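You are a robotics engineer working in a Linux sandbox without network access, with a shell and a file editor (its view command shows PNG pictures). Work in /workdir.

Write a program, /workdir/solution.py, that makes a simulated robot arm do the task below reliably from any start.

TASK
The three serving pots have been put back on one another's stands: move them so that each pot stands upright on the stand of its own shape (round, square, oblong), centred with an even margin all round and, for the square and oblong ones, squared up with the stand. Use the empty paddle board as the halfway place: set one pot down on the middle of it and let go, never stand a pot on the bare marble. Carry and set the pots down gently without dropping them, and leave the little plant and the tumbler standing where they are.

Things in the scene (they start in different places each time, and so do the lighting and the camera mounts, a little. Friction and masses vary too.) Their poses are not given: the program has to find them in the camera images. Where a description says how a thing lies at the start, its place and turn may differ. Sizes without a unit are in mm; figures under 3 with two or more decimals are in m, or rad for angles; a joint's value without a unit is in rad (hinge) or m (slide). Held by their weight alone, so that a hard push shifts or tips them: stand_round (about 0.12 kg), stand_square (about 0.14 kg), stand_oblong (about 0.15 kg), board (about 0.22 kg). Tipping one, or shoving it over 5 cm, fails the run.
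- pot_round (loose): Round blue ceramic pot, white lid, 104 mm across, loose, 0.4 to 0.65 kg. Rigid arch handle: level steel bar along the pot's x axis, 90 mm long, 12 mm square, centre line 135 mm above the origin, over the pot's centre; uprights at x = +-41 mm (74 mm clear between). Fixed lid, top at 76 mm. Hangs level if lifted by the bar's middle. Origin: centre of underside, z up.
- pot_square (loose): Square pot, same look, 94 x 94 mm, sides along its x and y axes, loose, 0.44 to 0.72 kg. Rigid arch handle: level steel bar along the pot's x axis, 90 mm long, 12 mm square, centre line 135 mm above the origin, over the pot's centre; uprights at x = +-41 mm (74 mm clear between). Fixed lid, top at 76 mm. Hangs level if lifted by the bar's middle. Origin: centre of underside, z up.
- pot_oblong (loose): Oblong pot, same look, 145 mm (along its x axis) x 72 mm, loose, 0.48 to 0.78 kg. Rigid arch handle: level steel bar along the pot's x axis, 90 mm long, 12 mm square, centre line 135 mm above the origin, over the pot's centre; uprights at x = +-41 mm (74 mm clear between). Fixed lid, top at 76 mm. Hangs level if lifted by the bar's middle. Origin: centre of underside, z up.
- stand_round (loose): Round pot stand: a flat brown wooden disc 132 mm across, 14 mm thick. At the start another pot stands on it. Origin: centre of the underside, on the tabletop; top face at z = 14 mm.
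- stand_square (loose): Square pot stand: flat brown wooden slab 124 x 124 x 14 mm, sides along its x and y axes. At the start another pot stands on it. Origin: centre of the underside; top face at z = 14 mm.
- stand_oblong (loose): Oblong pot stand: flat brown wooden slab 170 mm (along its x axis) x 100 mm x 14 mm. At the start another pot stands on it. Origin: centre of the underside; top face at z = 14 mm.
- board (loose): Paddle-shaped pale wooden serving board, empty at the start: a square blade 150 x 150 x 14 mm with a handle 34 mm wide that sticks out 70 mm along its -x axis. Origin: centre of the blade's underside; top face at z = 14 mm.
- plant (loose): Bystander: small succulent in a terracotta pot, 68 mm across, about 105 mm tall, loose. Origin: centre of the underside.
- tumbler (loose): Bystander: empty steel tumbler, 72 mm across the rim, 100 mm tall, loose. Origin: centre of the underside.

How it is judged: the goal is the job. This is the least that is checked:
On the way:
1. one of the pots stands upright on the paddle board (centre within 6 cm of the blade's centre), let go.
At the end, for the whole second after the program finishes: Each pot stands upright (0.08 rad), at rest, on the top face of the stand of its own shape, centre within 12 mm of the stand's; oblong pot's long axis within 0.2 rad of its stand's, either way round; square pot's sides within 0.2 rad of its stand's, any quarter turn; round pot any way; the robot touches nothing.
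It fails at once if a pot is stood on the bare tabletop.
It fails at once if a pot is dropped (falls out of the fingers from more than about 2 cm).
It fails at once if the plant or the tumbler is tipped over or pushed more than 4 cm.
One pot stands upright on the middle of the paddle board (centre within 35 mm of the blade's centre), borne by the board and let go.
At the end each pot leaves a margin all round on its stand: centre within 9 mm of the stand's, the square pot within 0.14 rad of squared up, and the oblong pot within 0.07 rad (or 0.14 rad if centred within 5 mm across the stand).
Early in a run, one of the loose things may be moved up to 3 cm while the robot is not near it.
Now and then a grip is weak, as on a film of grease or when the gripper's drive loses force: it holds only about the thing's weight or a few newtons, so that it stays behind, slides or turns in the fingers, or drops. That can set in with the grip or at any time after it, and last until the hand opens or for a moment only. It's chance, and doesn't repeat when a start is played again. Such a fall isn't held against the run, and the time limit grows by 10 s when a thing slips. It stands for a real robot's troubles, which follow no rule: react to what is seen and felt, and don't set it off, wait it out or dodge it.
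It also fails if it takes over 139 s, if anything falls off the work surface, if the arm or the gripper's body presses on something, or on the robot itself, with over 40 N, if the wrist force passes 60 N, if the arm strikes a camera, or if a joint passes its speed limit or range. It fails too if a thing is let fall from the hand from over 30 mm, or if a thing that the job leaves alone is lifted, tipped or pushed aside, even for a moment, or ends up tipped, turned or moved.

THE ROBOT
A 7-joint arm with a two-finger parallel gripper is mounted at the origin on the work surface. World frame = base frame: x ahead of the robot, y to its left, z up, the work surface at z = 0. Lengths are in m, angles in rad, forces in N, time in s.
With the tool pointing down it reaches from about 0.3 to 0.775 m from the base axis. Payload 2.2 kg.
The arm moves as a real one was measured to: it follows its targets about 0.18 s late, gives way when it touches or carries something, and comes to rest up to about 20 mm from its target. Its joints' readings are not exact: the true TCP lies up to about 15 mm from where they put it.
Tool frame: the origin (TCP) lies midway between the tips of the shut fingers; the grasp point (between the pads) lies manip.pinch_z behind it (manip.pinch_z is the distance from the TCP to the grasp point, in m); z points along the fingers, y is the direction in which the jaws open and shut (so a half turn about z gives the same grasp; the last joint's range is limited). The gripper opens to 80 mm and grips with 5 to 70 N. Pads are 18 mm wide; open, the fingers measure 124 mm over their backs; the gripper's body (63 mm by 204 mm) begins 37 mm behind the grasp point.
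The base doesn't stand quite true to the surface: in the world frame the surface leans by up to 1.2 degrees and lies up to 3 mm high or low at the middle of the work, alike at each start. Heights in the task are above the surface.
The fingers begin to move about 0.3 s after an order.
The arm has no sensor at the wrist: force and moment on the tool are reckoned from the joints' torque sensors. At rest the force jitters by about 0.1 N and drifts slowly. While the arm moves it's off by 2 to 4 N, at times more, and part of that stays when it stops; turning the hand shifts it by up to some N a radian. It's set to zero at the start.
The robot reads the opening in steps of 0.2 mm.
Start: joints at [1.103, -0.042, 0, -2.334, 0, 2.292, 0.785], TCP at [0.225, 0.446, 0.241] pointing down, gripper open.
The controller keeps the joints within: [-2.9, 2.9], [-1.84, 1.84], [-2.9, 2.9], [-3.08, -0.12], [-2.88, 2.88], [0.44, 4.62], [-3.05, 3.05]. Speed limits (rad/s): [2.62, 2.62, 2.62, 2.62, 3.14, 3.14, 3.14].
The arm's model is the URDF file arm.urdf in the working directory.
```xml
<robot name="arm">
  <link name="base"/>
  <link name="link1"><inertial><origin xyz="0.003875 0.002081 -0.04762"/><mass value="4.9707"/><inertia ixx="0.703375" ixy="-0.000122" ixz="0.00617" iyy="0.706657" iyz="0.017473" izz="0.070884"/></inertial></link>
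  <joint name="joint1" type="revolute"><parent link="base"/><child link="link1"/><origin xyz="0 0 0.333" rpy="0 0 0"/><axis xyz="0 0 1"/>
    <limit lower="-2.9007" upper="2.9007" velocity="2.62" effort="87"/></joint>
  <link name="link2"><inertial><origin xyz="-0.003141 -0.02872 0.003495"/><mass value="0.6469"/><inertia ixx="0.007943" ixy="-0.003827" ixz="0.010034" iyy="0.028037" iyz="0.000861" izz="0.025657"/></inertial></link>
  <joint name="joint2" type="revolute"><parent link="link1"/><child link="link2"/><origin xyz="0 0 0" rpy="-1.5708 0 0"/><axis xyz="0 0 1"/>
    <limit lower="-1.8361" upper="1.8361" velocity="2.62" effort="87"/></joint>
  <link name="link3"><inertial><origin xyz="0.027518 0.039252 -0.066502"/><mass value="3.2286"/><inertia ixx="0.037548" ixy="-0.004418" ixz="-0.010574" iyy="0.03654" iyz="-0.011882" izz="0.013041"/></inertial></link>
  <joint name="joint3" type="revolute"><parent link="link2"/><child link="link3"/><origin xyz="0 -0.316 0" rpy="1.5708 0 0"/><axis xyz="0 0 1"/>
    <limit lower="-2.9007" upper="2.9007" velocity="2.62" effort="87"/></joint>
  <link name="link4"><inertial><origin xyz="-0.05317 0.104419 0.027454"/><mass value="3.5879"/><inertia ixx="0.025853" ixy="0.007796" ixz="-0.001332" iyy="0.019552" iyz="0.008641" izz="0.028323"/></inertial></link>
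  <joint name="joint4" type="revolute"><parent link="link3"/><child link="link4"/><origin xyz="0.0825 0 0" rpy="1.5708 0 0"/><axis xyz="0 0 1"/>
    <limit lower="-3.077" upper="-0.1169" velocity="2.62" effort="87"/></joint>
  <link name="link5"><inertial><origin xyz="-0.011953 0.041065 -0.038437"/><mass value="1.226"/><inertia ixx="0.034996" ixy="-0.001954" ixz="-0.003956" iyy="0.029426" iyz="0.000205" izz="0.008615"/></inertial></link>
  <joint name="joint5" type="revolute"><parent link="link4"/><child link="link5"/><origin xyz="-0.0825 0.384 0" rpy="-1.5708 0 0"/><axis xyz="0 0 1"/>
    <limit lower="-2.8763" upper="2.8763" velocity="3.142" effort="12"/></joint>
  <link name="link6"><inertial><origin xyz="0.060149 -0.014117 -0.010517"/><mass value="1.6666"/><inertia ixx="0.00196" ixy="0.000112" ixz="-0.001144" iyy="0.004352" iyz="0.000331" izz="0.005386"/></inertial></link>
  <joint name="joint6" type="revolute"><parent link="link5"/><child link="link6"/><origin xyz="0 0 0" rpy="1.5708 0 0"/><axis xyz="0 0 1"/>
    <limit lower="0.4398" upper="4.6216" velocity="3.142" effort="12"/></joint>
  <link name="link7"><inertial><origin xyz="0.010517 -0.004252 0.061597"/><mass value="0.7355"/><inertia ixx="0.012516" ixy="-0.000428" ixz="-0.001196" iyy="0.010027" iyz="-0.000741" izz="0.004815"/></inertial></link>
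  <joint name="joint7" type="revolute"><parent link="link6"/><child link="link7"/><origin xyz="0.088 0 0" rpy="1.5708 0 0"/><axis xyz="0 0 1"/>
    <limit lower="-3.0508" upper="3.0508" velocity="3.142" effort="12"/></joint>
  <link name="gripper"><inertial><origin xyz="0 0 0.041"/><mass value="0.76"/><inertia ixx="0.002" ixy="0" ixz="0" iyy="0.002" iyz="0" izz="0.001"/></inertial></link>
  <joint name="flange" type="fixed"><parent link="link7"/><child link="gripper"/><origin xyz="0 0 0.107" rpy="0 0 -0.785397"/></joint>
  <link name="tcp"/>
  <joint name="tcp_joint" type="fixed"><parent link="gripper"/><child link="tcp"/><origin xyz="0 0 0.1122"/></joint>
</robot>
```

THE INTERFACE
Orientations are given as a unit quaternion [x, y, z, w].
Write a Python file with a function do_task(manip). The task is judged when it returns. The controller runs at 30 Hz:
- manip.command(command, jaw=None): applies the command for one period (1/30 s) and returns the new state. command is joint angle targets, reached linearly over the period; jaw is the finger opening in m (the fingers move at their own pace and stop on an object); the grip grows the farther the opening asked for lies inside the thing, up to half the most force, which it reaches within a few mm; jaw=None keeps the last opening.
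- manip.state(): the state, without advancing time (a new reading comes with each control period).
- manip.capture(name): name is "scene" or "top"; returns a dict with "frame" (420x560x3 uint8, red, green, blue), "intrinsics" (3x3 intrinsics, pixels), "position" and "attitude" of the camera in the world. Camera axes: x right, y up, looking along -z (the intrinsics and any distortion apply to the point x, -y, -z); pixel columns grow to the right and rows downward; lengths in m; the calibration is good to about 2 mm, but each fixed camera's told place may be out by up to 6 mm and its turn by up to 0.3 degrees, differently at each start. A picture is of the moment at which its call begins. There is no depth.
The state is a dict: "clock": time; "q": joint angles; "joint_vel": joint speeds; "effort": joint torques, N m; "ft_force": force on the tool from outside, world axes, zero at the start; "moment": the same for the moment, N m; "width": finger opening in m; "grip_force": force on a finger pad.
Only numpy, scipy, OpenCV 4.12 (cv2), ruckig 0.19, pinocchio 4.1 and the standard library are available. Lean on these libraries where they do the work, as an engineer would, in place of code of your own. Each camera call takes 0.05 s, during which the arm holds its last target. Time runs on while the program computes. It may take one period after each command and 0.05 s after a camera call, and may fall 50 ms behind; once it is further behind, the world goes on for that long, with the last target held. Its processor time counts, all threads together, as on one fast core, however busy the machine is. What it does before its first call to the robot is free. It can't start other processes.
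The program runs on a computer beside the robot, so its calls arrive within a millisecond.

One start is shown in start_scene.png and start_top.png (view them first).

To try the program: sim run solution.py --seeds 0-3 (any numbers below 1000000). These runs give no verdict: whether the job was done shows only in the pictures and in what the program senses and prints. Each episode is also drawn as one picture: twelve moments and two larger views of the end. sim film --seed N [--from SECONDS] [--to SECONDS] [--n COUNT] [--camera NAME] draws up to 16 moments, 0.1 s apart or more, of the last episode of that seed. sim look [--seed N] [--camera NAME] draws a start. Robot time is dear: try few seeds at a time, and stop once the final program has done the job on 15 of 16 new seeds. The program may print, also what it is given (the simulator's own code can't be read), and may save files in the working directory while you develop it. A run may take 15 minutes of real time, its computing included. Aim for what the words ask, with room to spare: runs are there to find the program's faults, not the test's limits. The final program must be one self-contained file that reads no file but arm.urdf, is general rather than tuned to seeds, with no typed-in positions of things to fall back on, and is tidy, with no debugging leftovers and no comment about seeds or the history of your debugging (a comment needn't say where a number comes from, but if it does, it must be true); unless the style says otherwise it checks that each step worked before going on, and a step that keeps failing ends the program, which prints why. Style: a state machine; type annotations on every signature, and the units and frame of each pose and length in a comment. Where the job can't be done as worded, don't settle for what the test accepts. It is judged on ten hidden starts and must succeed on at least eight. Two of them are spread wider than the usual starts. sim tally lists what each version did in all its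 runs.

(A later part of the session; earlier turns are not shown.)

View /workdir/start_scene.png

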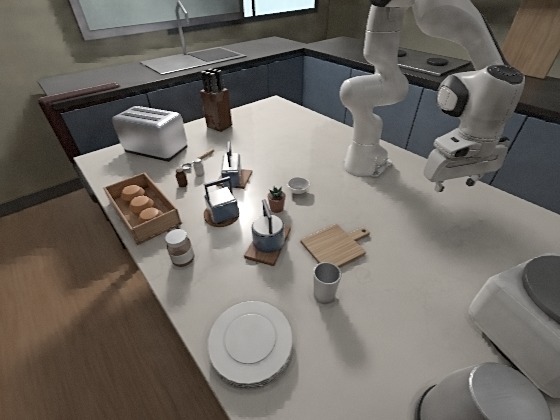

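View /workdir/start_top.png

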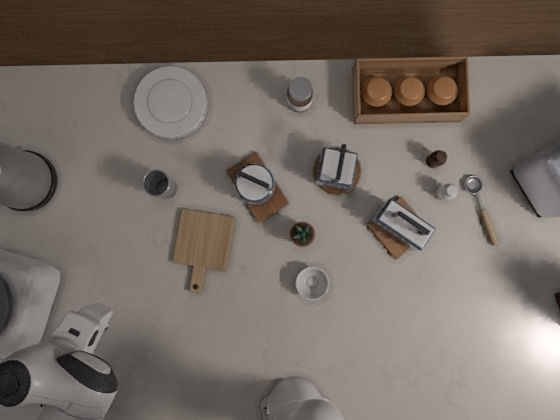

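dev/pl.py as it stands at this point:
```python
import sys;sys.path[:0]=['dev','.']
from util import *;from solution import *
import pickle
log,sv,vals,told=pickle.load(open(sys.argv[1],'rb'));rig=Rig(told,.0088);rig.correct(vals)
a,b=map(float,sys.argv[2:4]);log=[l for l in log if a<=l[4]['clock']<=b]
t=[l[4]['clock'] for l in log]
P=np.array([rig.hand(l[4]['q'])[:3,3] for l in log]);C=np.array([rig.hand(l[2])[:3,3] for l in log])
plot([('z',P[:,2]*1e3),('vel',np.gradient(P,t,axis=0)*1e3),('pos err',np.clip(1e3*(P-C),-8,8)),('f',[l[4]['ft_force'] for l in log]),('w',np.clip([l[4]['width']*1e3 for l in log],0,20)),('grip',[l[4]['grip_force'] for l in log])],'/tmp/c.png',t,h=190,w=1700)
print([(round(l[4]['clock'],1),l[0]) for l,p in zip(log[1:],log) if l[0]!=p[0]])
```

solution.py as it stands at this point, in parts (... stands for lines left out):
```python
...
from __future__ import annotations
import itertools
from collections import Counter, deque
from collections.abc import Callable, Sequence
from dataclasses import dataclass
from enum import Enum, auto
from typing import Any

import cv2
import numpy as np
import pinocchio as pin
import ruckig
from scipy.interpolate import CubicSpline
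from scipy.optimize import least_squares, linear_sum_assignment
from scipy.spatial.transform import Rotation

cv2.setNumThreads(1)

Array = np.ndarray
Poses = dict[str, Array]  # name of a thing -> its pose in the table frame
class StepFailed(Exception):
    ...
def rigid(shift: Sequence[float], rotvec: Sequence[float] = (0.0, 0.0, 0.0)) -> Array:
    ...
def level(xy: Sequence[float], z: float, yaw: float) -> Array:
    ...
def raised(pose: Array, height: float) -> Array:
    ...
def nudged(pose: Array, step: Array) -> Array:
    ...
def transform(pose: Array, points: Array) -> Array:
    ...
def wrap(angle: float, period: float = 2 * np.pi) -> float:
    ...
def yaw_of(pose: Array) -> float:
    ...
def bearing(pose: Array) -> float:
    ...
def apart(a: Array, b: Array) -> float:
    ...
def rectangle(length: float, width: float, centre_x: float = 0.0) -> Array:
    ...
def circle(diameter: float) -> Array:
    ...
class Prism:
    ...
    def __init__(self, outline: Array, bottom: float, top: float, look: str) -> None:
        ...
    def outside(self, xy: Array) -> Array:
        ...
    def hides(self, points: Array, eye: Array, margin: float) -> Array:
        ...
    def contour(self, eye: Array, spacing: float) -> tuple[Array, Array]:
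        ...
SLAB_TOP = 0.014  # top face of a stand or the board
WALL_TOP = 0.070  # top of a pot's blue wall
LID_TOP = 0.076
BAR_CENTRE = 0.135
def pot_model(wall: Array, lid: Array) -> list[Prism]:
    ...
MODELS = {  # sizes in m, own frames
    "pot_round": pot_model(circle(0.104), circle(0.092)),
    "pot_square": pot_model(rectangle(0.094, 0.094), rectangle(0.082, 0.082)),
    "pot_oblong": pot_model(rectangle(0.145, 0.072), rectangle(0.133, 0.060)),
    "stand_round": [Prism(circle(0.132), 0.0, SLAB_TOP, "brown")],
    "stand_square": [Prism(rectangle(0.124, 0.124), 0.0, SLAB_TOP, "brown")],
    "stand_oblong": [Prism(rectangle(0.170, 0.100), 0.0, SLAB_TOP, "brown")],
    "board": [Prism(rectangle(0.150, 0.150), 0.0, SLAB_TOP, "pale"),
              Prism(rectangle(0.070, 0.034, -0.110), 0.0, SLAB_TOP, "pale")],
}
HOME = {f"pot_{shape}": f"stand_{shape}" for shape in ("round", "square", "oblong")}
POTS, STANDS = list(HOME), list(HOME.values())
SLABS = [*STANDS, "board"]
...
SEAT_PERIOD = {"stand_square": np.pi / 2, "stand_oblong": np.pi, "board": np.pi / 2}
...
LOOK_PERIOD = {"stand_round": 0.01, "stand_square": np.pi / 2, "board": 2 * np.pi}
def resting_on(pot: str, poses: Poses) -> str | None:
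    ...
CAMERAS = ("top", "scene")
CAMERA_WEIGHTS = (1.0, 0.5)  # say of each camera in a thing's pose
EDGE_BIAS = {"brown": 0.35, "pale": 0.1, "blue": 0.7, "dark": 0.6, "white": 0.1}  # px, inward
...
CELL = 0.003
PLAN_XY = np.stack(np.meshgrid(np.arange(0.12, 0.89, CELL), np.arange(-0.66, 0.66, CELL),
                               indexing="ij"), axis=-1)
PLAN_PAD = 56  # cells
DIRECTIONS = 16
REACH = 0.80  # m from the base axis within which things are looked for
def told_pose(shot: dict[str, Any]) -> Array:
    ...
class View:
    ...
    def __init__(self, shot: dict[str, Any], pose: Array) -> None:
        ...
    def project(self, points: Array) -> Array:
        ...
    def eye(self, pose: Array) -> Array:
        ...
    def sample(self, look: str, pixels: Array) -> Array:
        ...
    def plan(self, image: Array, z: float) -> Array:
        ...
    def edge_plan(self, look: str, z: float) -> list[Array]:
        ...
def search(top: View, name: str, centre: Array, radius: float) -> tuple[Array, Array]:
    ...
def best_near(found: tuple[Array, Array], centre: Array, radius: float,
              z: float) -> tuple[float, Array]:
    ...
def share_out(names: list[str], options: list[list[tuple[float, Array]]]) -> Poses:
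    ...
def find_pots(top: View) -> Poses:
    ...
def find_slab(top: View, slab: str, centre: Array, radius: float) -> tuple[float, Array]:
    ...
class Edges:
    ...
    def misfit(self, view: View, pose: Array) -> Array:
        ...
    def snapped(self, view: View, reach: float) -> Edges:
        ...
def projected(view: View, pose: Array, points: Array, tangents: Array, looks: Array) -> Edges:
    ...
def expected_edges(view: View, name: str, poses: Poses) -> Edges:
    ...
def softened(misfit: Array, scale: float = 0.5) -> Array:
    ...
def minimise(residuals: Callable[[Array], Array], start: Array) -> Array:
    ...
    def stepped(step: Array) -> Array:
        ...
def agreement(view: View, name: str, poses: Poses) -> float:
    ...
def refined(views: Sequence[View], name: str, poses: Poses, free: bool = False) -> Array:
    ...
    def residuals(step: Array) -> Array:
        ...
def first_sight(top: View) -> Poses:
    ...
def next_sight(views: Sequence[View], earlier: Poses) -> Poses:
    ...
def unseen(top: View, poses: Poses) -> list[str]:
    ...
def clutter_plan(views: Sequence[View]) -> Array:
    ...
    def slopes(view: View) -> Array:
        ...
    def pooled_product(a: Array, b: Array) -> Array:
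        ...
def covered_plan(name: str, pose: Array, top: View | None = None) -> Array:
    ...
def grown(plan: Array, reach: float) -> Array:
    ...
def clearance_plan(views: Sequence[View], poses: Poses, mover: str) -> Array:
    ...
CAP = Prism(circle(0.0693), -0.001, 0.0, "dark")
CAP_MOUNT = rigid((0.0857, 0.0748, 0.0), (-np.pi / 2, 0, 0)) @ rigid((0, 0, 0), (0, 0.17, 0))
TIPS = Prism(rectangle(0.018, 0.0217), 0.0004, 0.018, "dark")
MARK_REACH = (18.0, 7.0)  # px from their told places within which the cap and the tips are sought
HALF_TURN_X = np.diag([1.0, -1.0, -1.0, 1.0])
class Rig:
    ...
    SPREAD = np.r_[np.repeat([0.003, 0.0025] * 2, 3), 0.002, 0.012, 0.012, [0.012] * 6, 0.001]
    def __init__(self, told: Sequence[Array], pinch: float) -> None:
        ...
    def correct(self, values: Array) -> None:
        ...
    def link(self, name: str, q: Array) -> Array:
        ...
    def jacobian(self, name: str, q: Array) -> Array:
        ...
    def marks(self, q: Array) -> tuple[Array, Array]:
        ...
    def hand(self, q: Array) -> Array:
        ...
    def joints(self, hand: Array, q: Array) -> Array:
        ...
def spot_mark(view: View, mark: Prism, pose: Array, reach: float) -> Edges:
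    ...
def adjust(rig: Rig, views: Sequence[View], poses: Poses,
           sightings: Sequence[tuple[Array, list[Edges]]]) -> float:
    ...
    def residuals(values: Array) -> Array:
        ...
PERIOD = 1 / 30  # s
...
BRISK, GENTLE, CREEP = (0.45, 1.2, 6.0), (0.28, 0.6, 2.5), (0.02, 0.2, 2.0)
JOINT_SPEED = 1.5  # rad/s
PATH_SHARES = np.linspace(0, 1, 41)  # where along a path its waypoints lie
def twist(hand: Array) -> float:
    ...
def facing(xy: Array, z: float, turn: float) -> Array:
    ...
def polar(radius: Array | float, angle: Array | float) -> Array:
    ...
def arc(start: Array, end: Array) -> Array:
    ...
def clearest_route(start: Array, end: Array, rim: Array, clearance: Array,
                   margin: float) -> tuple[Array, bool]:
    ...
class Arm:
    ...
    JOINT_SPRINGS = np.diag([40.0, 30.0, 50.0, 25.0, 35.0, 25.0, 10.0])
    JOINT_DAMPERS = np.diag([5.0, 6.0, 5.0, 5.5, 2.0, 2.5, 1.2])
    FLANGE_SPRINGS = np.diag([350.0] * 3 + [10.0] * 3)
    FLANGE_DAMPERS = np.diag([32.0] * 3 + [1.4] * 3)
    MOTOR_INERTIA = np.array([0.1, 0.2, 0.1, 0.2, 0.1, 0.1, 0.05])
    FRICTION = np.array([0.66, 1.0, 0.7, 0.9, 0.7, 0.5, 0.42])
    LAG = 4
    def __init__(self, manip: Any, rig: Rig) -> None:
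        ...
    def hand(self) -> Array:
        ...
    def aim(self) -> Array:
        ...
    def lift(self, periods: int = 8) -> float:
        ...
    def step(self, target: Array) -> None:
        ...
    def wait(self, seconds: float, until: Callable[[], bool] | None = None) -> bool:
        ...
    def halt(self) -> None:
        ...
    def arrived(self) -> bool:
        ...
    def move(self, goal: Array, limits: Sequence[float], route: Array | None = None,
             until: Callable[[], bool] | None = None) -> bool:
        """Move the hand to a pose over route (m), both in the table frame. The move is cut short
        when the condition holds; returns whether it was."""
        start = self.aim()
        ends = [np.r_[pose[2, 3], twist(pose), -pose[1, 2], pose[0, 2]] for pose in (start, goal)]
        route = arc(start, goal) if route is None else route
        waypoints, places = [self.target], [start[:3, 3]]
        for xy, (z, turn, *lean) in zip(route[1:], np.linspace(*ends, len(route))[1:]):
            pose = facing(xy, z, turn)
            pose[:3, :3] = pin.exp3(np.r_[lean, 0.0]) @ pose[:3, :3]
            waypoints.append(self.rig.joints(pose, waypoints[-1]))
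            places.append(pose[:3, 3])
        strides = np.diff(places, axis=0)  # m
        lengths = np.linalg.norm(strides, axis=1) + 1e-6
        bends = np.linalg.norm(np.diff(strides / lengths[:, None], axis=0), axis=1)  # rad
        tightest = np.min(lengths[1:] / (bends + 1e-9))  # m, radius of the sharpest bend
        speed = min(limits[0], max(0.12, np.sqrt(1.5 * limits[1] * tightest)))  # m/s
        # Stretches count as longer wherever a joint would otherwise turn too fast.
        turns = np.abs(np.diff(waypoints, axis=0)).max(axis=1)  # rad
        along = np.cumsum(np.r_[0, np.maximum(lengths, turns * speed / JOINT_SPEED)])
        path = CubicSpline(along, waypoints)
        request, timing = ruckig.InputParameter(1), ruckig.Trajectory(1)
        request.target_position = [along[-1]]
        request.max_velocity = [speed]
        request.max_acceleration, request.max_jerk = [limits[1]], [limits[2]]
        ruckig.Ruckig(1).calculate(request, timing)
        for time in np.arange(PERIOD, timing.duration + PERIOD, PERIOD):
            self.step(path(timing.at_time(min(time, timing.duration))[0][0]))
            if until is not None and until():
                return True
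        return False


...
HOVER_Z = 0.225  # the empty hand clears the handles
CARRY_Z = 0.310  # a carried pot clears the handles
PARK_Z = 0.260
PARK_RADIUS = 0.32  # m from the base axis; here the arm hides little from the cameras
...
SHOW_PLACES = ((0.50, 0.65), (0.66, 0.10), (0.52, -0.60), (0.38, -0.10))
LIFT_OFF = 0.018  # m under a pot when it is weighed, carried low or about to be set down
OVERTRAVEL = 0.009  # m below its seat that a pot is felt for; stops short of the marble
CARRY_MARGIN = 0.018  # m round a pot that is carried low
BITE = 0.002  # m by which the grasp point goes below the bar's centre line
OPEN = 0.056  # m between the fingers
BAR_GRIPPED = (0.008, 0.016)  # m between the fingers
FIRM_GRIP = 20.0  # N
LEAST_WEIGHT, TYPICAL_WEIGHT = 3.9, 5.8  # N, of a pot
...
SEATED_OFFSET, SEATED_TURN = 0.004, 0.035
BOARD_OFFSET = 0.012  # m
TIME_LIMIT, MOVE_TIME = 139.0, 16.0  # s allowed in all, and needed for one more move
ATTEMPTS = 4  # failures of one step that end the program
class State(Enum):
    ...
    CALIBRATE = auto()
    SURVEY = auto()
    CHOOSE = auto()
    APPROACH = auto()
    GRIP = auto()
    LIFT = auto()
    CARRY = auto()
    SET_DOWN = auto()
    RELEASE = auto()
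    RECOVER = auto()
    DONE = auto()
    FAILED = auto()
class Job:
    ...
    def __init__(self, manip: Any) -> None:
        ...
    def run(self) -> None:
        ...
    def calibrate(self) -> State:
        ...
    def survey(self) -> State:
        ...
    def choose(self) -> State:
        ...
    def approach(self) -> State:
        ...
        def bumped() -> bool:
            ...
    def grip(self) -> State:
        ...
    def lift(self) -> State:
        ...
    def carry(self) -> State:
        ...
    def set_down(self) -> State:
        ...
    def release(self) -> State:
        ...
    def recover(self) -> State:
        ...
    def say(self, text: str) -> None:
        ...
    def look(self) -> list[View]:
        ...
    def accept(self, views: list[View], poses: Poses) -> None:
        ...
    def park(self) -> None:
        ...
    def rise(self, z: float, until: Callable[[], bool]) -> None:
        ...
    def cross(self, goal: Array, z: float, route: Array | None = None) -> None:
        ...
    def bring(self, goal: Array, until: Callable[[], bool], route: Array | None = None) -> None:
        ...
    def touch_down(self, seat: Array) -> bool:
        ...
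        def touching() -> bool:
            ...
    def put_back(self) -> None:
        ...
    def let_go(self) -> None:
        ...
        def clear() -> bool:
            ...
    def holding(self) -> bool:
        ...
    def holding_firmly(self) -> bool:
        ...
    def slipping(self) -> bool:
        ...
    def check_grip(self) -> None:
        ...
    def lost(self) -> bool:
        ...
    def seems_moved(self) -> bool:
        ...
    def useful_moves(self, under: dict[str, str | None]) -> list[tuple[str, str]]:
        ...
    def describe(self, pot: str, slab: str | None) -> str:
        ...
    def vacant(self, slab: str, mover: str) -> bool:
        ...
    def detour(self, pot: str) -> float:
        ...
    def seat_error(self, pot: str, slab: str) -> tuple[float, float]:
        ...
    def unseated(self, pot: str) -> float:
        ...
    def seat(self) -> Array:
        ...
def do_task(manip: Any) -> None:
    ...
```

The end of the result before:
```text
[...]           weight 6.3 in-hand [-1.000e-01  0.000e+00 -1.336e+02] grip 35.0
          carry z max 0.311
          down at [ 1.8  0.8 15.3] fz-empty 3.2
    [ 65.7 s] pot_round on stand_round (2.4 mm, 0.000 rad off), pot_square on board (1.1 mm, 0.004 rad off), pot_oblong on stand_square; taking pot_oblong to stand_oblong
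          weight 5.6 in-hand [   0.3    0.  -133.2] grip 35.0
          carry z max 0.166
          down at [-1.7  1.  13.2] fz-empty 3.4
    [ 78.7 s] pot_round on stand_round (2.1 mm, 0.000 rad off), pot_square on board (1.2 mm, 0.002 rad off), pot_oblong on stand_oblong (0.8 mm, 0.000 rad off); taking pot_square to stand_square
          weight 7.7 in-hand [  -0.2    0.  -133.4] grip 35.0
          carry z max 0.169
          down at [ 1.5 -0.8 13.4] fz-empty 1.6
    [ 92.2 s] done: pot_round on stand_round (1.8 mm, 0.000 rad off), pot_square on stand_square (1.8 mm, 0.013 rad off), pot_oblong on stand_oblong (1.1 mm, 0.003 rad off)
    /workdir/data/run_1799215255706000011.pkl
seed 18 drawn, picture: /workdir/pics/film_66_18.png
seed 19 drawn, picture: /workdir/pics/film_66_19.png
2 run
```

```bash
cd /workdir; python3 dev/pl.py data/run_1799215255904621943.pkl 86.5 94.5
```

View /tmp/c.png

```text
[(86.8, 'grip'), (87.7, 'lift'), (88.8, 'carry'), (90.7, 'set_down'), (92.1, 'release'), (93.5, 'survey')]
```

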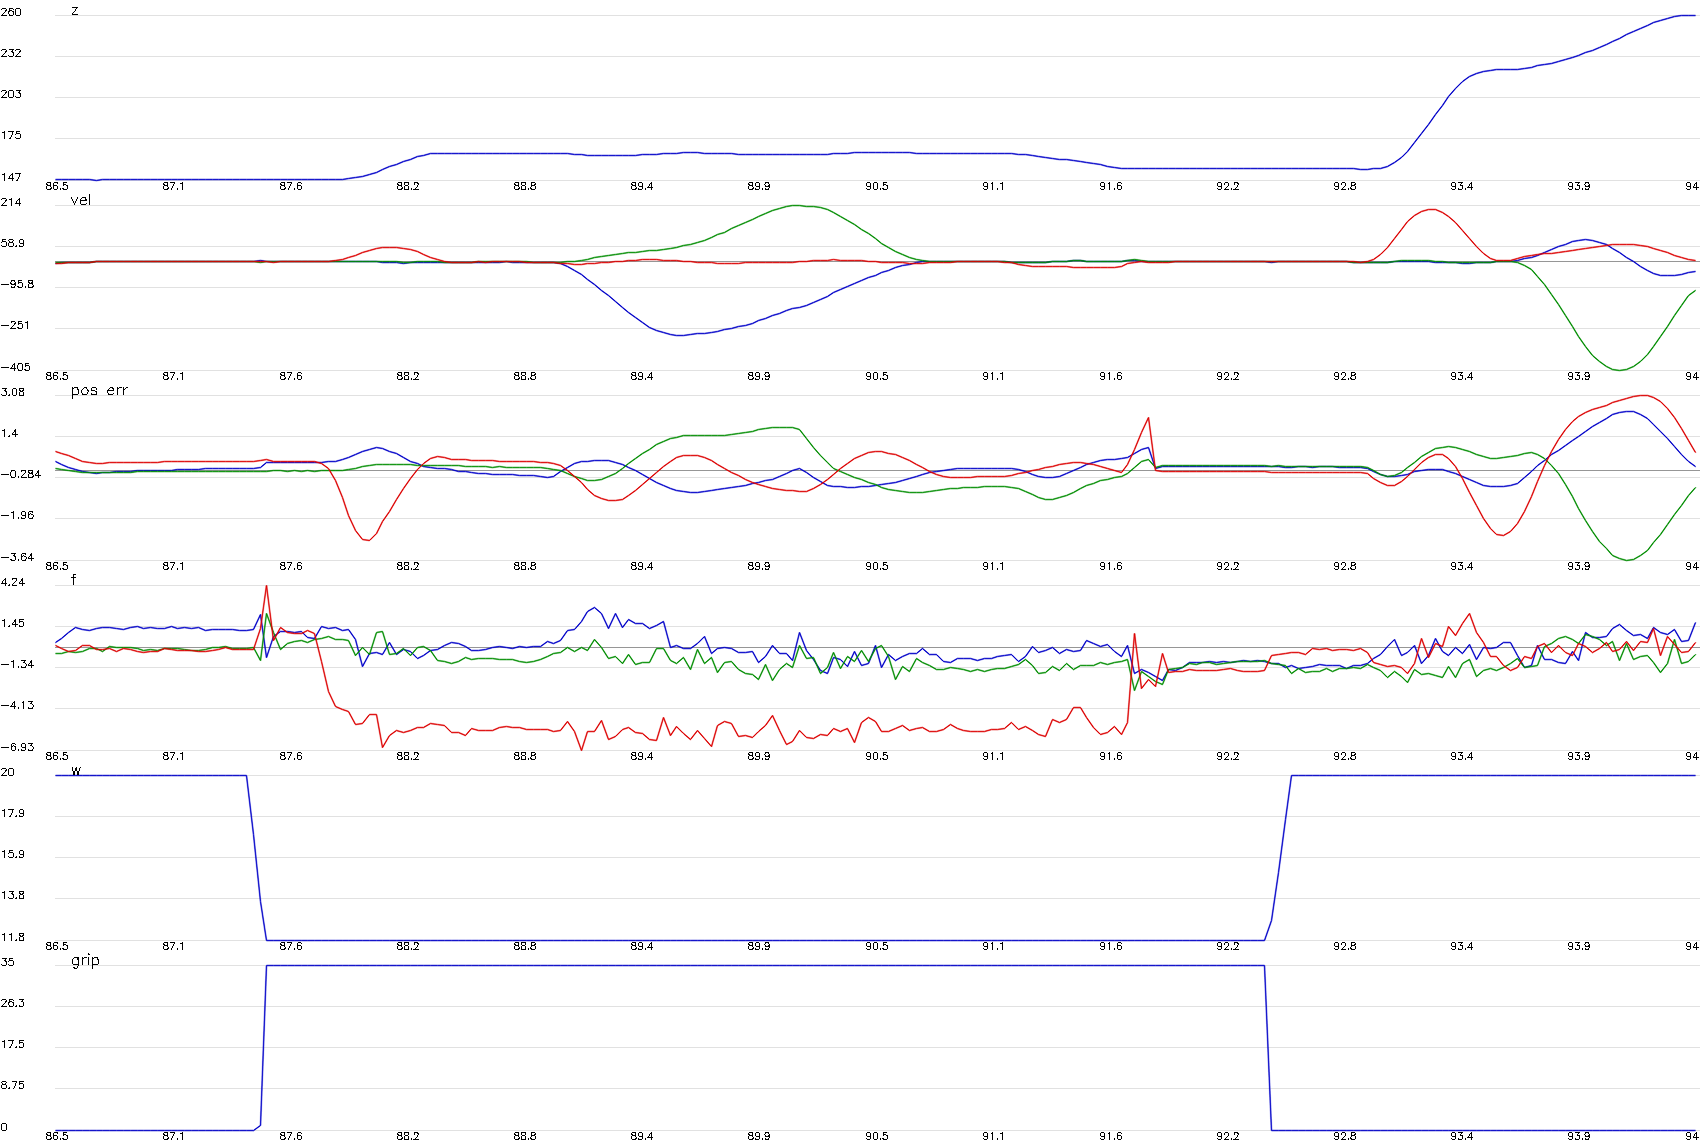

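```bash
cd /workdir; python3 - <<'E'
import ast,re
s=open('solution.py').read();t=ast.parse(s)
for n in ast.walk(t):
    if isinstance(n,ast.Lambda): print('lambda',n.lineno)
    if isinstance(n,ast.FunctionDef):
        if n.returns is None or any(a.annotation is None and a.arg!='self' for a in n.args.args): print('unannotated',n.name)
names=set(re.findall(r'(?:def|class) (\w+)',s))|set(re.findall(r'^([A-Z_]+)\b',s,re.M))|{'itertools','Counter','deque','Callable','Sequence','dataclass','CubicSpline','Rotation'}
print([n for n in names if len(re.findall(r'\b'+n+r'\b',s))<2], len(s.splitlines()), re.findall(r'(?i)seed|debug',s))
E
sed -n '/^# -* calibration/,/^# -* job/p' solution.py | head -150; md5sum solution.py; sim run solution.py --seeds 200-207 | grep -v "taking\|drawn"
```

```text
['do_task'] 1223 []
# --------------------------------------------------------------------------------- calibration

# Marks on the arm, measured in pictures of it (m and rad): the dark cap on the wrist, with its
# pose in link6's frame, and the dark tips of the shut fingers, in a frame at the TCP with z up.
CAP = Prism(circle(0.0693), -0.001, 0.0, "dark")
CAP_MOUNT = rigid((0.0857, 0.0748, 0.0), (-np.pi / 2, 0, 0)) @ rigid((0, 0, 0), (0, 0.17, 0))
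TIPS = Prism(rectangle(0.018, 0.0217), 0.0004, 0.018, "dark")
MARK_REACH = (18.0, 7.0)  # px from their told places within which the cap and the tips are sought
HALF_TURN_X = np.diag([1.0, -1.0, -1.0, 1.0])


class Rig:
    """Where the cameras, the table and the arm truly are, as corrections to what is told."""

    # Expected size of the corrections (m and rad): each camera's place and turn, the table's
    # height and lean, and the offsets of the joints' readings.
    SPREAD = np.r_[np.repeat([0.003, 0.0025] * 2, 3), 0.002, 0.012, 0.012, [0.012] * 6, 0.001]

    def __init__(self, told: Sequence[Array], pinch: float) -> None:
        self.model = pin.buildModelFromUrdf("arm.urdf")
        self.data = self.model.createData()
        self.told = told  # the cameras' poses in the base frame
        self.grasp_point = rigid((0.0, 0.0, pinch))  # hand frame in the z-up frame at the TCP
        self.correct(np.zeros(len(self.SPREAD)))

    def correct(self, values: Array) -> None:
        """Adopt corrections laid out like SPREAD."""
        self.values, self.joint_offsets = values, values[15:]
        middle = np.array([0.5, 0.0, 0.0])  # m, base frame: the middle of the work
        table = rigid(middle + [0, 0, values[12]], (*values[13:15], 0.0)) @ rigid(-middle)
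        self.base = np.linalg.inv(table)  # base frame in the table frame
        self.cameras = [self.base @ told @ rigid(error[:3], error[3:])  # in the table frame
                        for told, error in zip(self.told, values[:12].reshape(2, 6))]

    def link(self, name: str, q: Array) -> Array:
        """A link's pose in the table frame when the joints read q (rad)."""
        pin.framesForwardKinematics(self.model, self.data, q + self.joint_offsets)
        return self.base @ self.data.oMf[self.model.getFrameId(name)].homogeneous

    def jacobian(self, name: str, q: Array) -> Array:
        """A link's Jacobian in the base frame's axes when the joints read q (rad)."""
        return pin.computeFrameJacobian(self.model, self.data, q + self.joint_offsets,
                                        self.model.getFrameId(name), pin.LOCAL_WORLD_ALIGNED)

    def marks(self, q: Array) -> tuple[Array, Array]:
        """Poses of the cap and the fingertips in the table frame when the joints read q (rad)."""
        return self.link("link6", q) @ CAP_MOUNT, self.link("tcp", q) @ HALF_TURN_X

    def hand(self, q: Array) -> Array:
        """The hand's pose in the table frame when the joints read q (rad)."""
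        return self.link("tcp", q) @ HALF_TURN_X @ self.grasp_point

    def joints(self, hand: Array, q: Array) -> Array:
        """Joint readings (rad) near q that give the hand that pose (table frame), with the elbow
        and the wrist kept near the arm's upright plane."""
        goal = hand @ np.linalg.inv(HALF_TURN_X @ self.grasp_point)
        weights = np.array([1.0, 1.0, 1.0, 0.1, 0.1, 0.1])
        posture = np.diag([0.0, 0.0, 0.03, 0.0, 0.01, 0.0, 0.0])
        for _ in range(20):
            tcp = self.link("tcp", q)
            error = np.r_[goal[:3, 3] - tcp[:3, 3], pin.log3(goal[:3, :3] @ tcp[:3, :3].T)]
            rows = weights[:, None] * self.jacobian("tcp", q)
            step = np.linalg.solve(rows.T @ rows + posture ** 2 + 1e-6 * np.eye(7),
                                   rows.T @ (weights * error) - posture ** 2 @ q)
            q = q + step
            if np.abs(step).max() < 1e-4:
                break
        room = np.minimum(q - self.model.lowerPositionLimit, self.model.upperPositionLimit - q)
        if np.linalg.norm(error[:3]) > 0.001 or room.min() < 0.05:
            raise StepFailed(f"the hand cannot reach {np.round(hand[:3, 3], 3)} m")
        return q


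def spot_mark(view: View, mark: Prism, pose: Array, reach: float) -> Edges:
    """Edges of a mark within reach (px) of where its pose (table frame) would put it."""
    points, tangents = mark.contour(view.eye(pose), 0.002)
    low = points[:, 2] < 0.012  # m; the fingertips' upper faces may gleam
    edges = projected(view, pose, points[low], tangents[low], np.full(np.sum(low), mark.look))
    steps = np.arange(-reach, reach + 0.1, 0.5)
    trials = edges.pixels + np.stack(np.meshgrid(steps, steps), axis=-1).reshape(-1, 1, 2)
    fall = (view.sample(mark.look, trials - edges.normals)
            - view.sample(mark.look, trials + edges.normals))
    edges.pixels = trials[np.clip(fall, 0, 0.4).mean(axis=1).argmax()]
    return edges.snapped(view, 1.5)


def adjust(rig: Rig, views: Sequence[View], poses: Poses,
           sightings: Sequence[tuple[Array, list[Edges]]]) -> float:
    """Fit the rig and the things' poses together to the things' edges in both views and to
    sightings of the marks (joint readings, edges per camera). Returns the typical misfit (px)
    of the worst sighting of the cap."""
    known = len(rig.SPREAD)

    def residuals(values: Array) -> Array:
        rig.correct(values[:known])
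        for view, camera in zip(views, rig.cameras):
            view.pose = camera
        rows = [values[:known] / rig.SPREAD, values[known:] / 0.1]
        for name, step in zip(poses, values[known:].reshape(-1, 3)):
            trial = nudged(poses[name], step)
            rows += [softened(seen.misfit(view, trial), reach / 3)
                     for view, seen in zip(views, edges[name])]
        for q, marks in sightings:
            rows += [softened(seen.misfit(view, pose), reach / 3)
                     for view, seen, pose in zip(views, marks, rig.marks(q))]
        return np.concatenate(rows)

    for reach in (6.0, 3.0, 1.5):  # px; the poses come from the top view, so it fits already
        edges = {name: [expected_edges(view, name, poses).snapped(view, far)
                        for view, far in zip(views, (1.5, reach))] for name in poses}
        best = minimise(residuals, np.r_[rig.values, np.zeros(3 * len(poses))])
        residuals(best)
        poses.update({name: nudged(poses[name], step)
                      for name, step in zip(poses, best[known:].reshape(-1, 3))})
    return max(float(np.median(np.abs(marks[0].misfit(views[0], rig.marks(q)[0]))))
               for q, marks in sightings)


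# -------------------------------------------------------------------------------------- motion

PERIOD = 1 / 30  # s
# Limits on the hand's speed (m/s), acceleration (m/s2) and jerk (m/s3) along a path.
BRISK, GENTLE, CREEP = (0.45, 1.2, 6.0), (0.28, 0.6, 2.5), (0.02, 0.2, 2.0)
JOINT_SPEED = 1.5  # rad/s
PATH_SHARES = np.linspace(0, 1, 41)  # where along a path its waypoints lie


def twist(hand: Array) -> float:
    """Roughly the last joint's angle (rad) for a hand pose in the table frame."""
    return wrap(bearing(hand) + np.pi / 4 - yaw_of(hand))


def facing(xy: Array, z: float, turn: float) -> Array:
    """Upright hand pose at xy, z (m, table frame) with the given twist (rad)."""
    return level(xy, z, np.arctan2(xy[1], xy[0]) + np.pi / 4 - turn)


def polar(radius: Array | float, angle: Array | float) -> Array:
    """xy (m, table frame) at a radius (m) and bearing (rad) from the robot's base."""
    return np.stack([radius * np.cos(angle), radius * np.sin(angle)], axis=-1)


def arc(start: Array, end: Array) -> Array:
    """Waypoints (m, table frame) between two poses, swinging round the robot's base."""
    ends = [(np.linalg.norm(pose[:2, 3]), bearing(pose)) for pose in (start, end)]
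    return polar(*np.linspace(*ends, len(PATH_SHARES)).T)


def clearest_route(start: Array, end: Array, rim: Array, clearance: Array,
                   margin: float) -> tuple[Array, bool]:
d2a05c9dbdc35c4cfe9f6d73dd62a440  solution.py
seed 200: ran (68.45 s, 3.32 s of it while the program computed)
  peaks (forces smoothed over 0.04 s; joint_speed as a share of its limit): {'wrist_N': 8.63, 'joint_speed': 0.57}
  printed:
    [ 67.2 s] done: pot_round on stand_round (0.7 mm, 0.000 rad off), pot_square on stand_square (1.6 mm, 0.002 rad off), pot_oblong on stand_oblong (1.7 mm, 0.002 rad off)
seed 201: ran (68.73 s, 3.23 s of it while the program computed)
  peaks (forces smoothed over 0.04 s; joint_speed as a share of its limit): {'wrist_N': 7.05, 'joint_speed': 0.57}
  printed:
    [ 67.4 s] done: pot_round on stand_round (0.8 mm, 0.000 rad off), pot_square on stand_square (1.2 mm, 0.007 rad off), pot_oblong on stand_oblong (0.9 mm, 0.000 rad off)
seed 202: ran (70.33 s, 3.17 s of it while the program computed)
  peaks (forces smoothed over 0.04 s; joint_speed as a share of its limit): {'wrist_N': 7.15, 'joint_speed': 0.57}
  printed:
    [ 69.0 s] done: pot_round on stand_round (2.0 mm, 0.000 rad off), pot_square on stand_square (1.1 mm, 0.008 rad off), pot_oblong on stand_oblong (1.8 mm, 0.007 rad off)
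seed 203: ran (67.37 s, 3.37 s of it while the program computed)
  peaks (forces smoothed over 0.04 s; joint_speed as a share of its limit): {'wrist_N': 7.66, 'joint_speed': 0.5}
  printed:
    [ 66.1 s] done: pot_round on stand_round (1.9 mm, 0.000 rad off), pot_square on stand_square (1.3 mm, 0.019 rad off), pot_oblong on stand_oblong (0.6 mm, 0.005 rad off)
seed 204: ran (70.16 s, 3.23 s of it while the program computed)
  peaks (forces smoothed over 0.04 s; joint_speed as a share of its limit): {'wrist_N': 7.56, 'joint_speed': 0.57}
  printed:
    [ 68.9 s] done: pot_round on stand_round (0.3 mm, 0.000 rad off), pot_square on stand_square (2.3 mm, 0.003 rad off), pot_oblong on stand_oblong (1.1 mm, 0.002 rad off)
seed 205: ran (67.34 s, 3.41 s of it while the program computed)
  peaks (forces smoothed over 0.04 s; joint_speed as a share of its limit): {'wrist_N': 8.79, 'joint_speed': 0.57}
  printed:
    [ 66.0 s] done: pot_round on stand_round (2.1 mm, 0.000 rad off), pot_square on stand_square (2.2 mm, 0.018 rad off), pot_oblong on stand_oblong (0.7 mm, 0.005 rad off)
seed 206: ran (66.83 s, 3.29 s of it while the program computed)
  peaks (forces smoothed over 0.04 s; joint_speed as a share of its limit): {'wrist_N': 7.1, 'joint_speed': 0.57}
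  printed:
    [ 65.5 s] done: pot_round on stand_round (1.1 mm, 0.000 rad off), pot_square on stand_square (1.0 mm, 0.002 rad off), pot_oblong on stand_oblong (0.6 mm, 0.003 rad off)
seed 207: ran (71.57 s, 3.3 s of it while the program computed)
  peaks (forces smoothed over 0.04 s; joint_speed as a share of its limit): {'wrist_N': 7.79, 'joint_speed': 0.5}
  printed:
    [ 70.3 s] done: pot_round on stand_round (0.5 mm, 0.000 rad off), pot_square on stand_square (0.3 mm, 0.000 rad off), pot_oblong on stand_oblong (0.4 mm, 0.001 rad off)
8 run
```

```bash
cd /workdir; cat > /tmp/w.py <<'E'
import os;os.environ['OMP_NUM_THREADS']='1';os.environ['OPENBLAS_NUM_THREADS']='1'
import sys;sys.path[:0]=['dev','.']
from solution import *
import pickle,glob
log,sv,vals,told=pickle.load(open(sorted(glob.glob('data/run_*'))[-1],'rb'));rig=Rig(told,.0088);rig.correct(vals)
class Ideal:
    def __init__(s): s.q=np.array([1.103,-.042,0,-2.334,0,2.292,.785]);s.v=0;s.n=0
    def state(s): return dict(q=s.q,ft_force=np.zeros(3))
    def command(s,c,j): t=s.arm.due[0];s.v=max(s.v,np.abs(t-s.q).max()*30);s.q=t;s.n+=1;return s.state()
rng=np.random.default_rng(0)
for r in(.30,.33,.36,.4,.7,.73,.75,.77):
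    bad=[];v=0;T=0
    for k in range(8):
        m=Ideal();arm=m.arm=Arm(m,rig);xy=polar(r,rng.uniform(-1.1,1.1));xy2=polar(rng.uniform(.36,.72),rng.uniform(-1.1,1.1));tw=rng.uniform(-1.57,1.57)
        try:
            arm.move(facing(polar(.32,0.),PARK_Z,.785),BRISK)
            for z,l in((HOVER_Z,BRISK),(.147,GENTLE),(CARRY_Z,GENTLE)): arm.move(facing(xy,z,tw),l)
            g=facing(xy2,CARRY_Z,np.clip(tw+rng.uniform(-1.5,1.5),-2.7,2.7));C=cv2.GaussianBlur(rng.random(PLAN_XY.shape[:2]),(0,0),20);C=(C-C.min())/np.ptp(C)*.08
            n=m.n;arm.move(g,GENTLE,clearest_route(arm.aim(),g,circle(.1),C,.018)[0]);T=max(T,(m.n-n)/30)
            g=rigid((.003,0,0))@g;arm.move(g,GENTLE,clearest_route(arm.aim(),g,circle(.1),C,.018)[0]);arm.move(g,GENTLE)
        except StepFailed as e: bad.append(str(e))
        v=max(v,m.v)
    print(r,'vmax %.2f longest %.1f'%(v,T),bad[:2],len(bad))
for perm in((1,2,0),(2,0,1)):
    j=Job.__new__(Job);j.board_used=False;j.poses={n:level(polar(.55,a),0,0) for n,a in zip(SLABS,(-.6,-.2,.2,.6))}
    for p,k in zip(POTS,perm): j.poses[p]=raised(j.poses[STANDS[k]],.014)
    seq=[]
    while mv:=j.useful_moves({p:resting_on(p,j.poses) for p in POTS}):
        p,s=mv[0];seq.append(mv[0]);j.poses[p]=raised(j.poses[s],.014);j.board_used|=s=='board'
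    print(seq)
E
python3 /tmp/w.py
```

```bash
cd /workdir; sim run solution.py --seeds 208-215 | grep -v "taking\|drawn"; sim tally | tail -8
```

```text
0.3 vmax 1.50 longest 2.5 ['the hand cannot reach [0.286 0.089 0.161] m', 'the hand cannot reach [0.232 0.191 0.167] m'] 6
0.33 vmax 1.50 longest 2.9 [] 0
0.36 vmax 1.50 longest 2.5 [] 0
0.4 vmax 1.50 longest 3.6 [] 0
0.7 vmax 1.50 longest 3.1 [] 0
0.73 vmax 1.50 longest 4.0 [] 0
0.75 vmax 1.50 longest 3.2 [] 0
0.77 vmax 1.52 longest 3.9 [] 0
[('pot_oblong', 'board'), ('pot_round', 'stand_round'), ('pot_square', 'stand_square'), ('pot_oblong', 'stand_oblong')]
[('pot_round', 'board'), ('pot_oblong', 'stand_oblong'), ('pot_square', 'stand_square'), ('pot_round', 'stand_round')]
```

```text
seed 208: ran (66.03 s, 3.2 s of it while the program computed)
  peaks (forces smoothed over 0.04 s; joint_speed as a share of its limit): {'wrist_N': 8.6, 'joint_speed': 0.55}
  printed:
    [ 64.7 s] done: pot_round on stand_round (1.4 mm, 0.000 rad off), pot_square on stand_square (1.1 mm, 0.006 rad off), pot_oblong on stand_oblong (0.9 mm, 0.003 rad off)
seed 209: ran (67.55 s, 3.12 s of it while the program computed)
  peaks (forces smoothed over 0.04 s; joint_speed as a share of its limit): {'wrist_N': 7.4, 'joint_speed': 0.57}
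  printed:
    [ 66.2 s] done: pot_round on stand_round (0.8 mm, 0.000 rad off), pot_square on stand_square (0.8 mm, 0.002 rad off), pot_oblong on stand_oblong (1.1 mm, 0.000 rad off)
seed 210: ran (74.73 s, 3.4 s of it while the program computed)
  peaks (forces smoothed over 0.04 s; joint_speed as a share of its limit): {'wrist_N': 8.24, 'joint_speed': 0.57}
  printed:
    [ 73.4 s] done: pot_round on stand_round (1.5 mm, 0.000 rad off), pot_square on stand_square (0.5 mm, 0.000 rad off), pot_oblong on stand_oblong (1.3 mm, 0.006 rad off)
seed 211: ran (68.5 s, 3.17 s of it while the program computed)
  peaks (forces smoothed over 0.04 s; joint_speed as a share of its limit): {'wrist_N': 7.99, 'joint_speed': 0.57}
  printed:
    [ 67.2 s] done: pot_round on stand_round (1.0 mm, 0.000 rad off), pot_square on stand_square (2.5 mm, 0.010 rad off), pot_oblong on stand_oblong (1.5 mm, 0.005 rad off)
seed 212: ran (66.18 s, 3.14 s of it while the program computed)
  peaks (forces smoothed over 0.04 s; joint_speed as a share of its limit): {'wrist_N': 6.72, 'joint_speed': 0.57}
  printed:
    [ 64.9 s] done: pot_round on stand_round (1.4 mm, 0.000 rad off), pot_square on stand_square (2.0 mm, 0.009 rad off), pot_oblong on stand_oblong (1.7 mm, 0.001 rad off)
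seed 213: ran (71.15 s, 3.5 s of it while the program computed)
  peaks (forces smoothed over 0.04 s; joint_speed as a share of its limit): {'wrist_N': 6.95, 'joint_speed': 0.58}
  printed:
    [ 39.7 s] LIFT failed: the grip on pot_square has weakened
    [ 69.8 s] done: pot_round on stand_round (0.4 mm, 0.000 rad off), pot_square on stand_square (0.1 mm, 0.000 rad off), pot_oblong on stand_oblong (1.7 mm, 0.008 rad off)
seed 214: ran (75.92 s, 3.63 s of it while the program computed)
  peaks (forces smoothed over 0.04 s; joint_speed as a share of its limit): {'wrist_N': 8.37, 'joint_speed': 0.57}
  printed:
    [ 30.2 s] LIFT failed: the grip on pot_round has weakened
    [ 74.6 s] done: pot_round on stand_round (1.3 mm, 0.000 rad off), pot_square on stand_square (1.1 mm, 0.005 rad off), pot_oblong on stand_oblong (0.8 mm, 0.007 rad off)
seed 215: ran (70.22 s, 3.22 s of it while the program computed)
  peaks (forces smoothed over 0.04 s; joint_speed as a share of its limit): {'wrist_N': 8.53, 'joint_speed': 0.56}
  printed:
    [ 68.9 s] done: pot_round on stand_round (3.1 mm, 0.000 rad off), pot_square on stand_square (1.3 mm, 0.013 rad off), pot_oblong on stand_oblong (0.5 mm, 0.007 rad off)
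8 run
version 4, dev/logged.py: 2 runs, on seeds 0-1; peak wrist force 9 N, highest fall 0 mm, largest shift of a thing to be left alone 0 mm
version 5, dev/logged.py: 6 runs, on seeds 2-7; peak wrist force 9 N, highest fall 0 mm, largest shift of a thing to be left alone 0 mm
version 6, dev/droptest.py: 4 runs, on seeds 8-11; peak wrist force 8 N, highest fall 139 mm, largest shift of a thing to be left alone 3 mm
version 7, dev/droptest.py: 4 runs, on seeds 12-15; peak wrist force 9 N, highest fall 135 mm, largest shift of a thing to be left alone 0 mm
version 8, dev/weaktest.py: 2 runs, on seeds 16-17; peak wrist force 8 N, highest fall 0 mm, largest shift of a thing to be left alone 0 mm
version 9, solution.py: 8 runs, on seeds 100-107; peak wrist force 10 N, highest fall 0 mm, largest shift of a thing to be left alone 0 mm
version 10, dev/weaktest.py: 2 runs, on seeds 18-19; peak wrist force 8 N, highest fall 0 mm, largest shift of a thing to be left alone 0 mm
version 11, solution.py as it stands: 16 runs, on seeds 200-215; peak wrist force 9 N, highest fall 0 mm, largest shift of a thing to be left alone 0 mm
```

```bash
cd /workdir; python3 -c "
import cv2,glob,numpy as np
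fs=[glob.glob(f'pics/film_*_{s}.png')[0] for s in range(200,216)]
ims=[cv2.resize(cv2.imread(f)[770:1040,110:490],None,fx=1.25,fy=1.25,interpolation=cv2.INTER_CUBIC) for f in fs]
cv2.imwrite('/tmp/a.png',np.clip(np.vstack([np.hstack(ims[i*4:i*4+4]) for i in range(4)])*1.25,0,255).astype(np.uint8))"; md5sum solution.py; rm -rf __pycache__ data
```

View /tmp/a.png

```text
d2a05c9dbdc35c4cfe9f6d73dd62a440  solution.py
```

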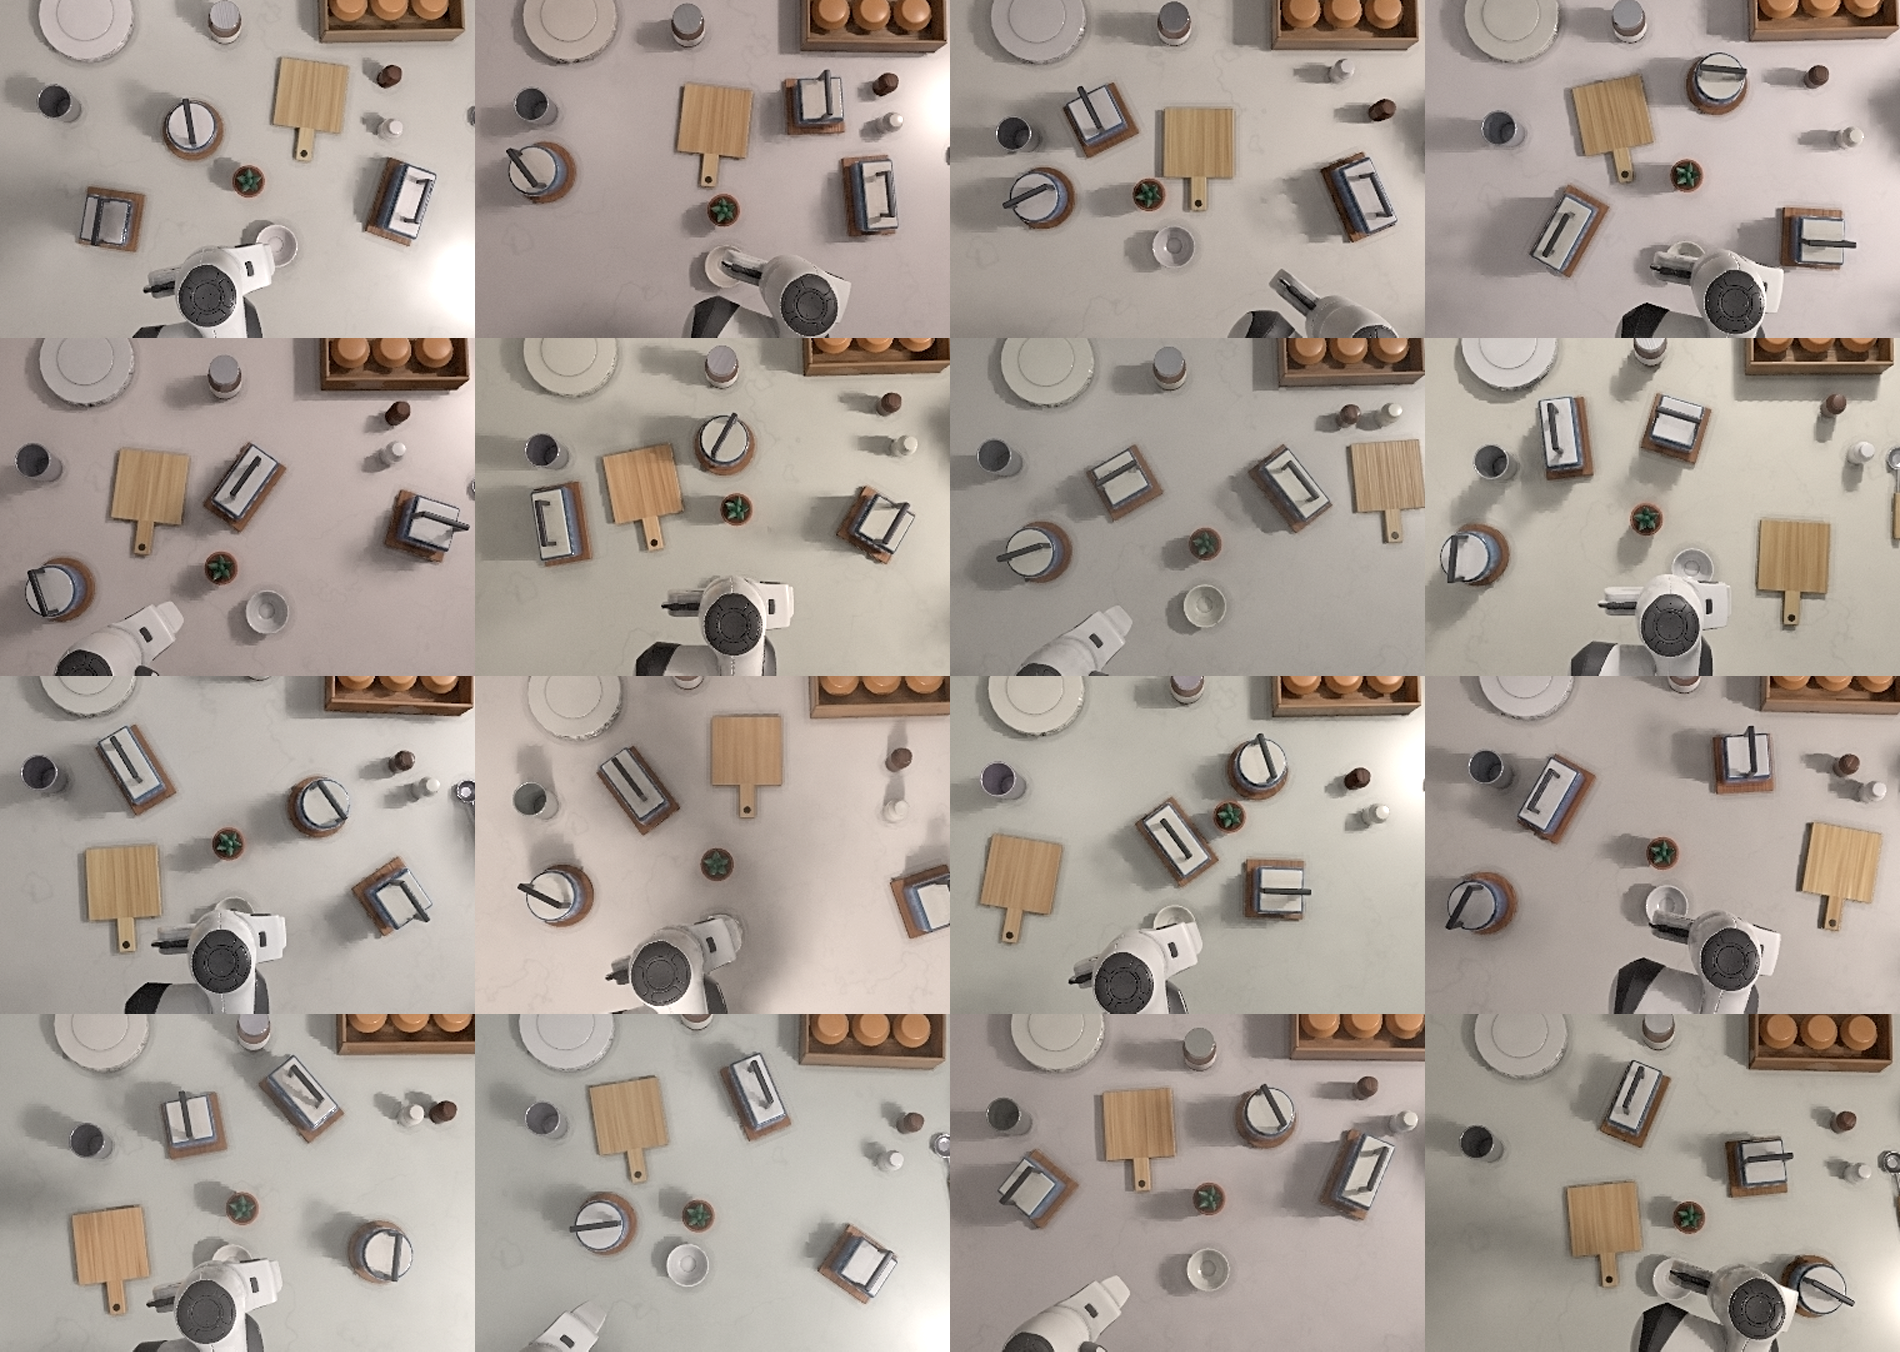

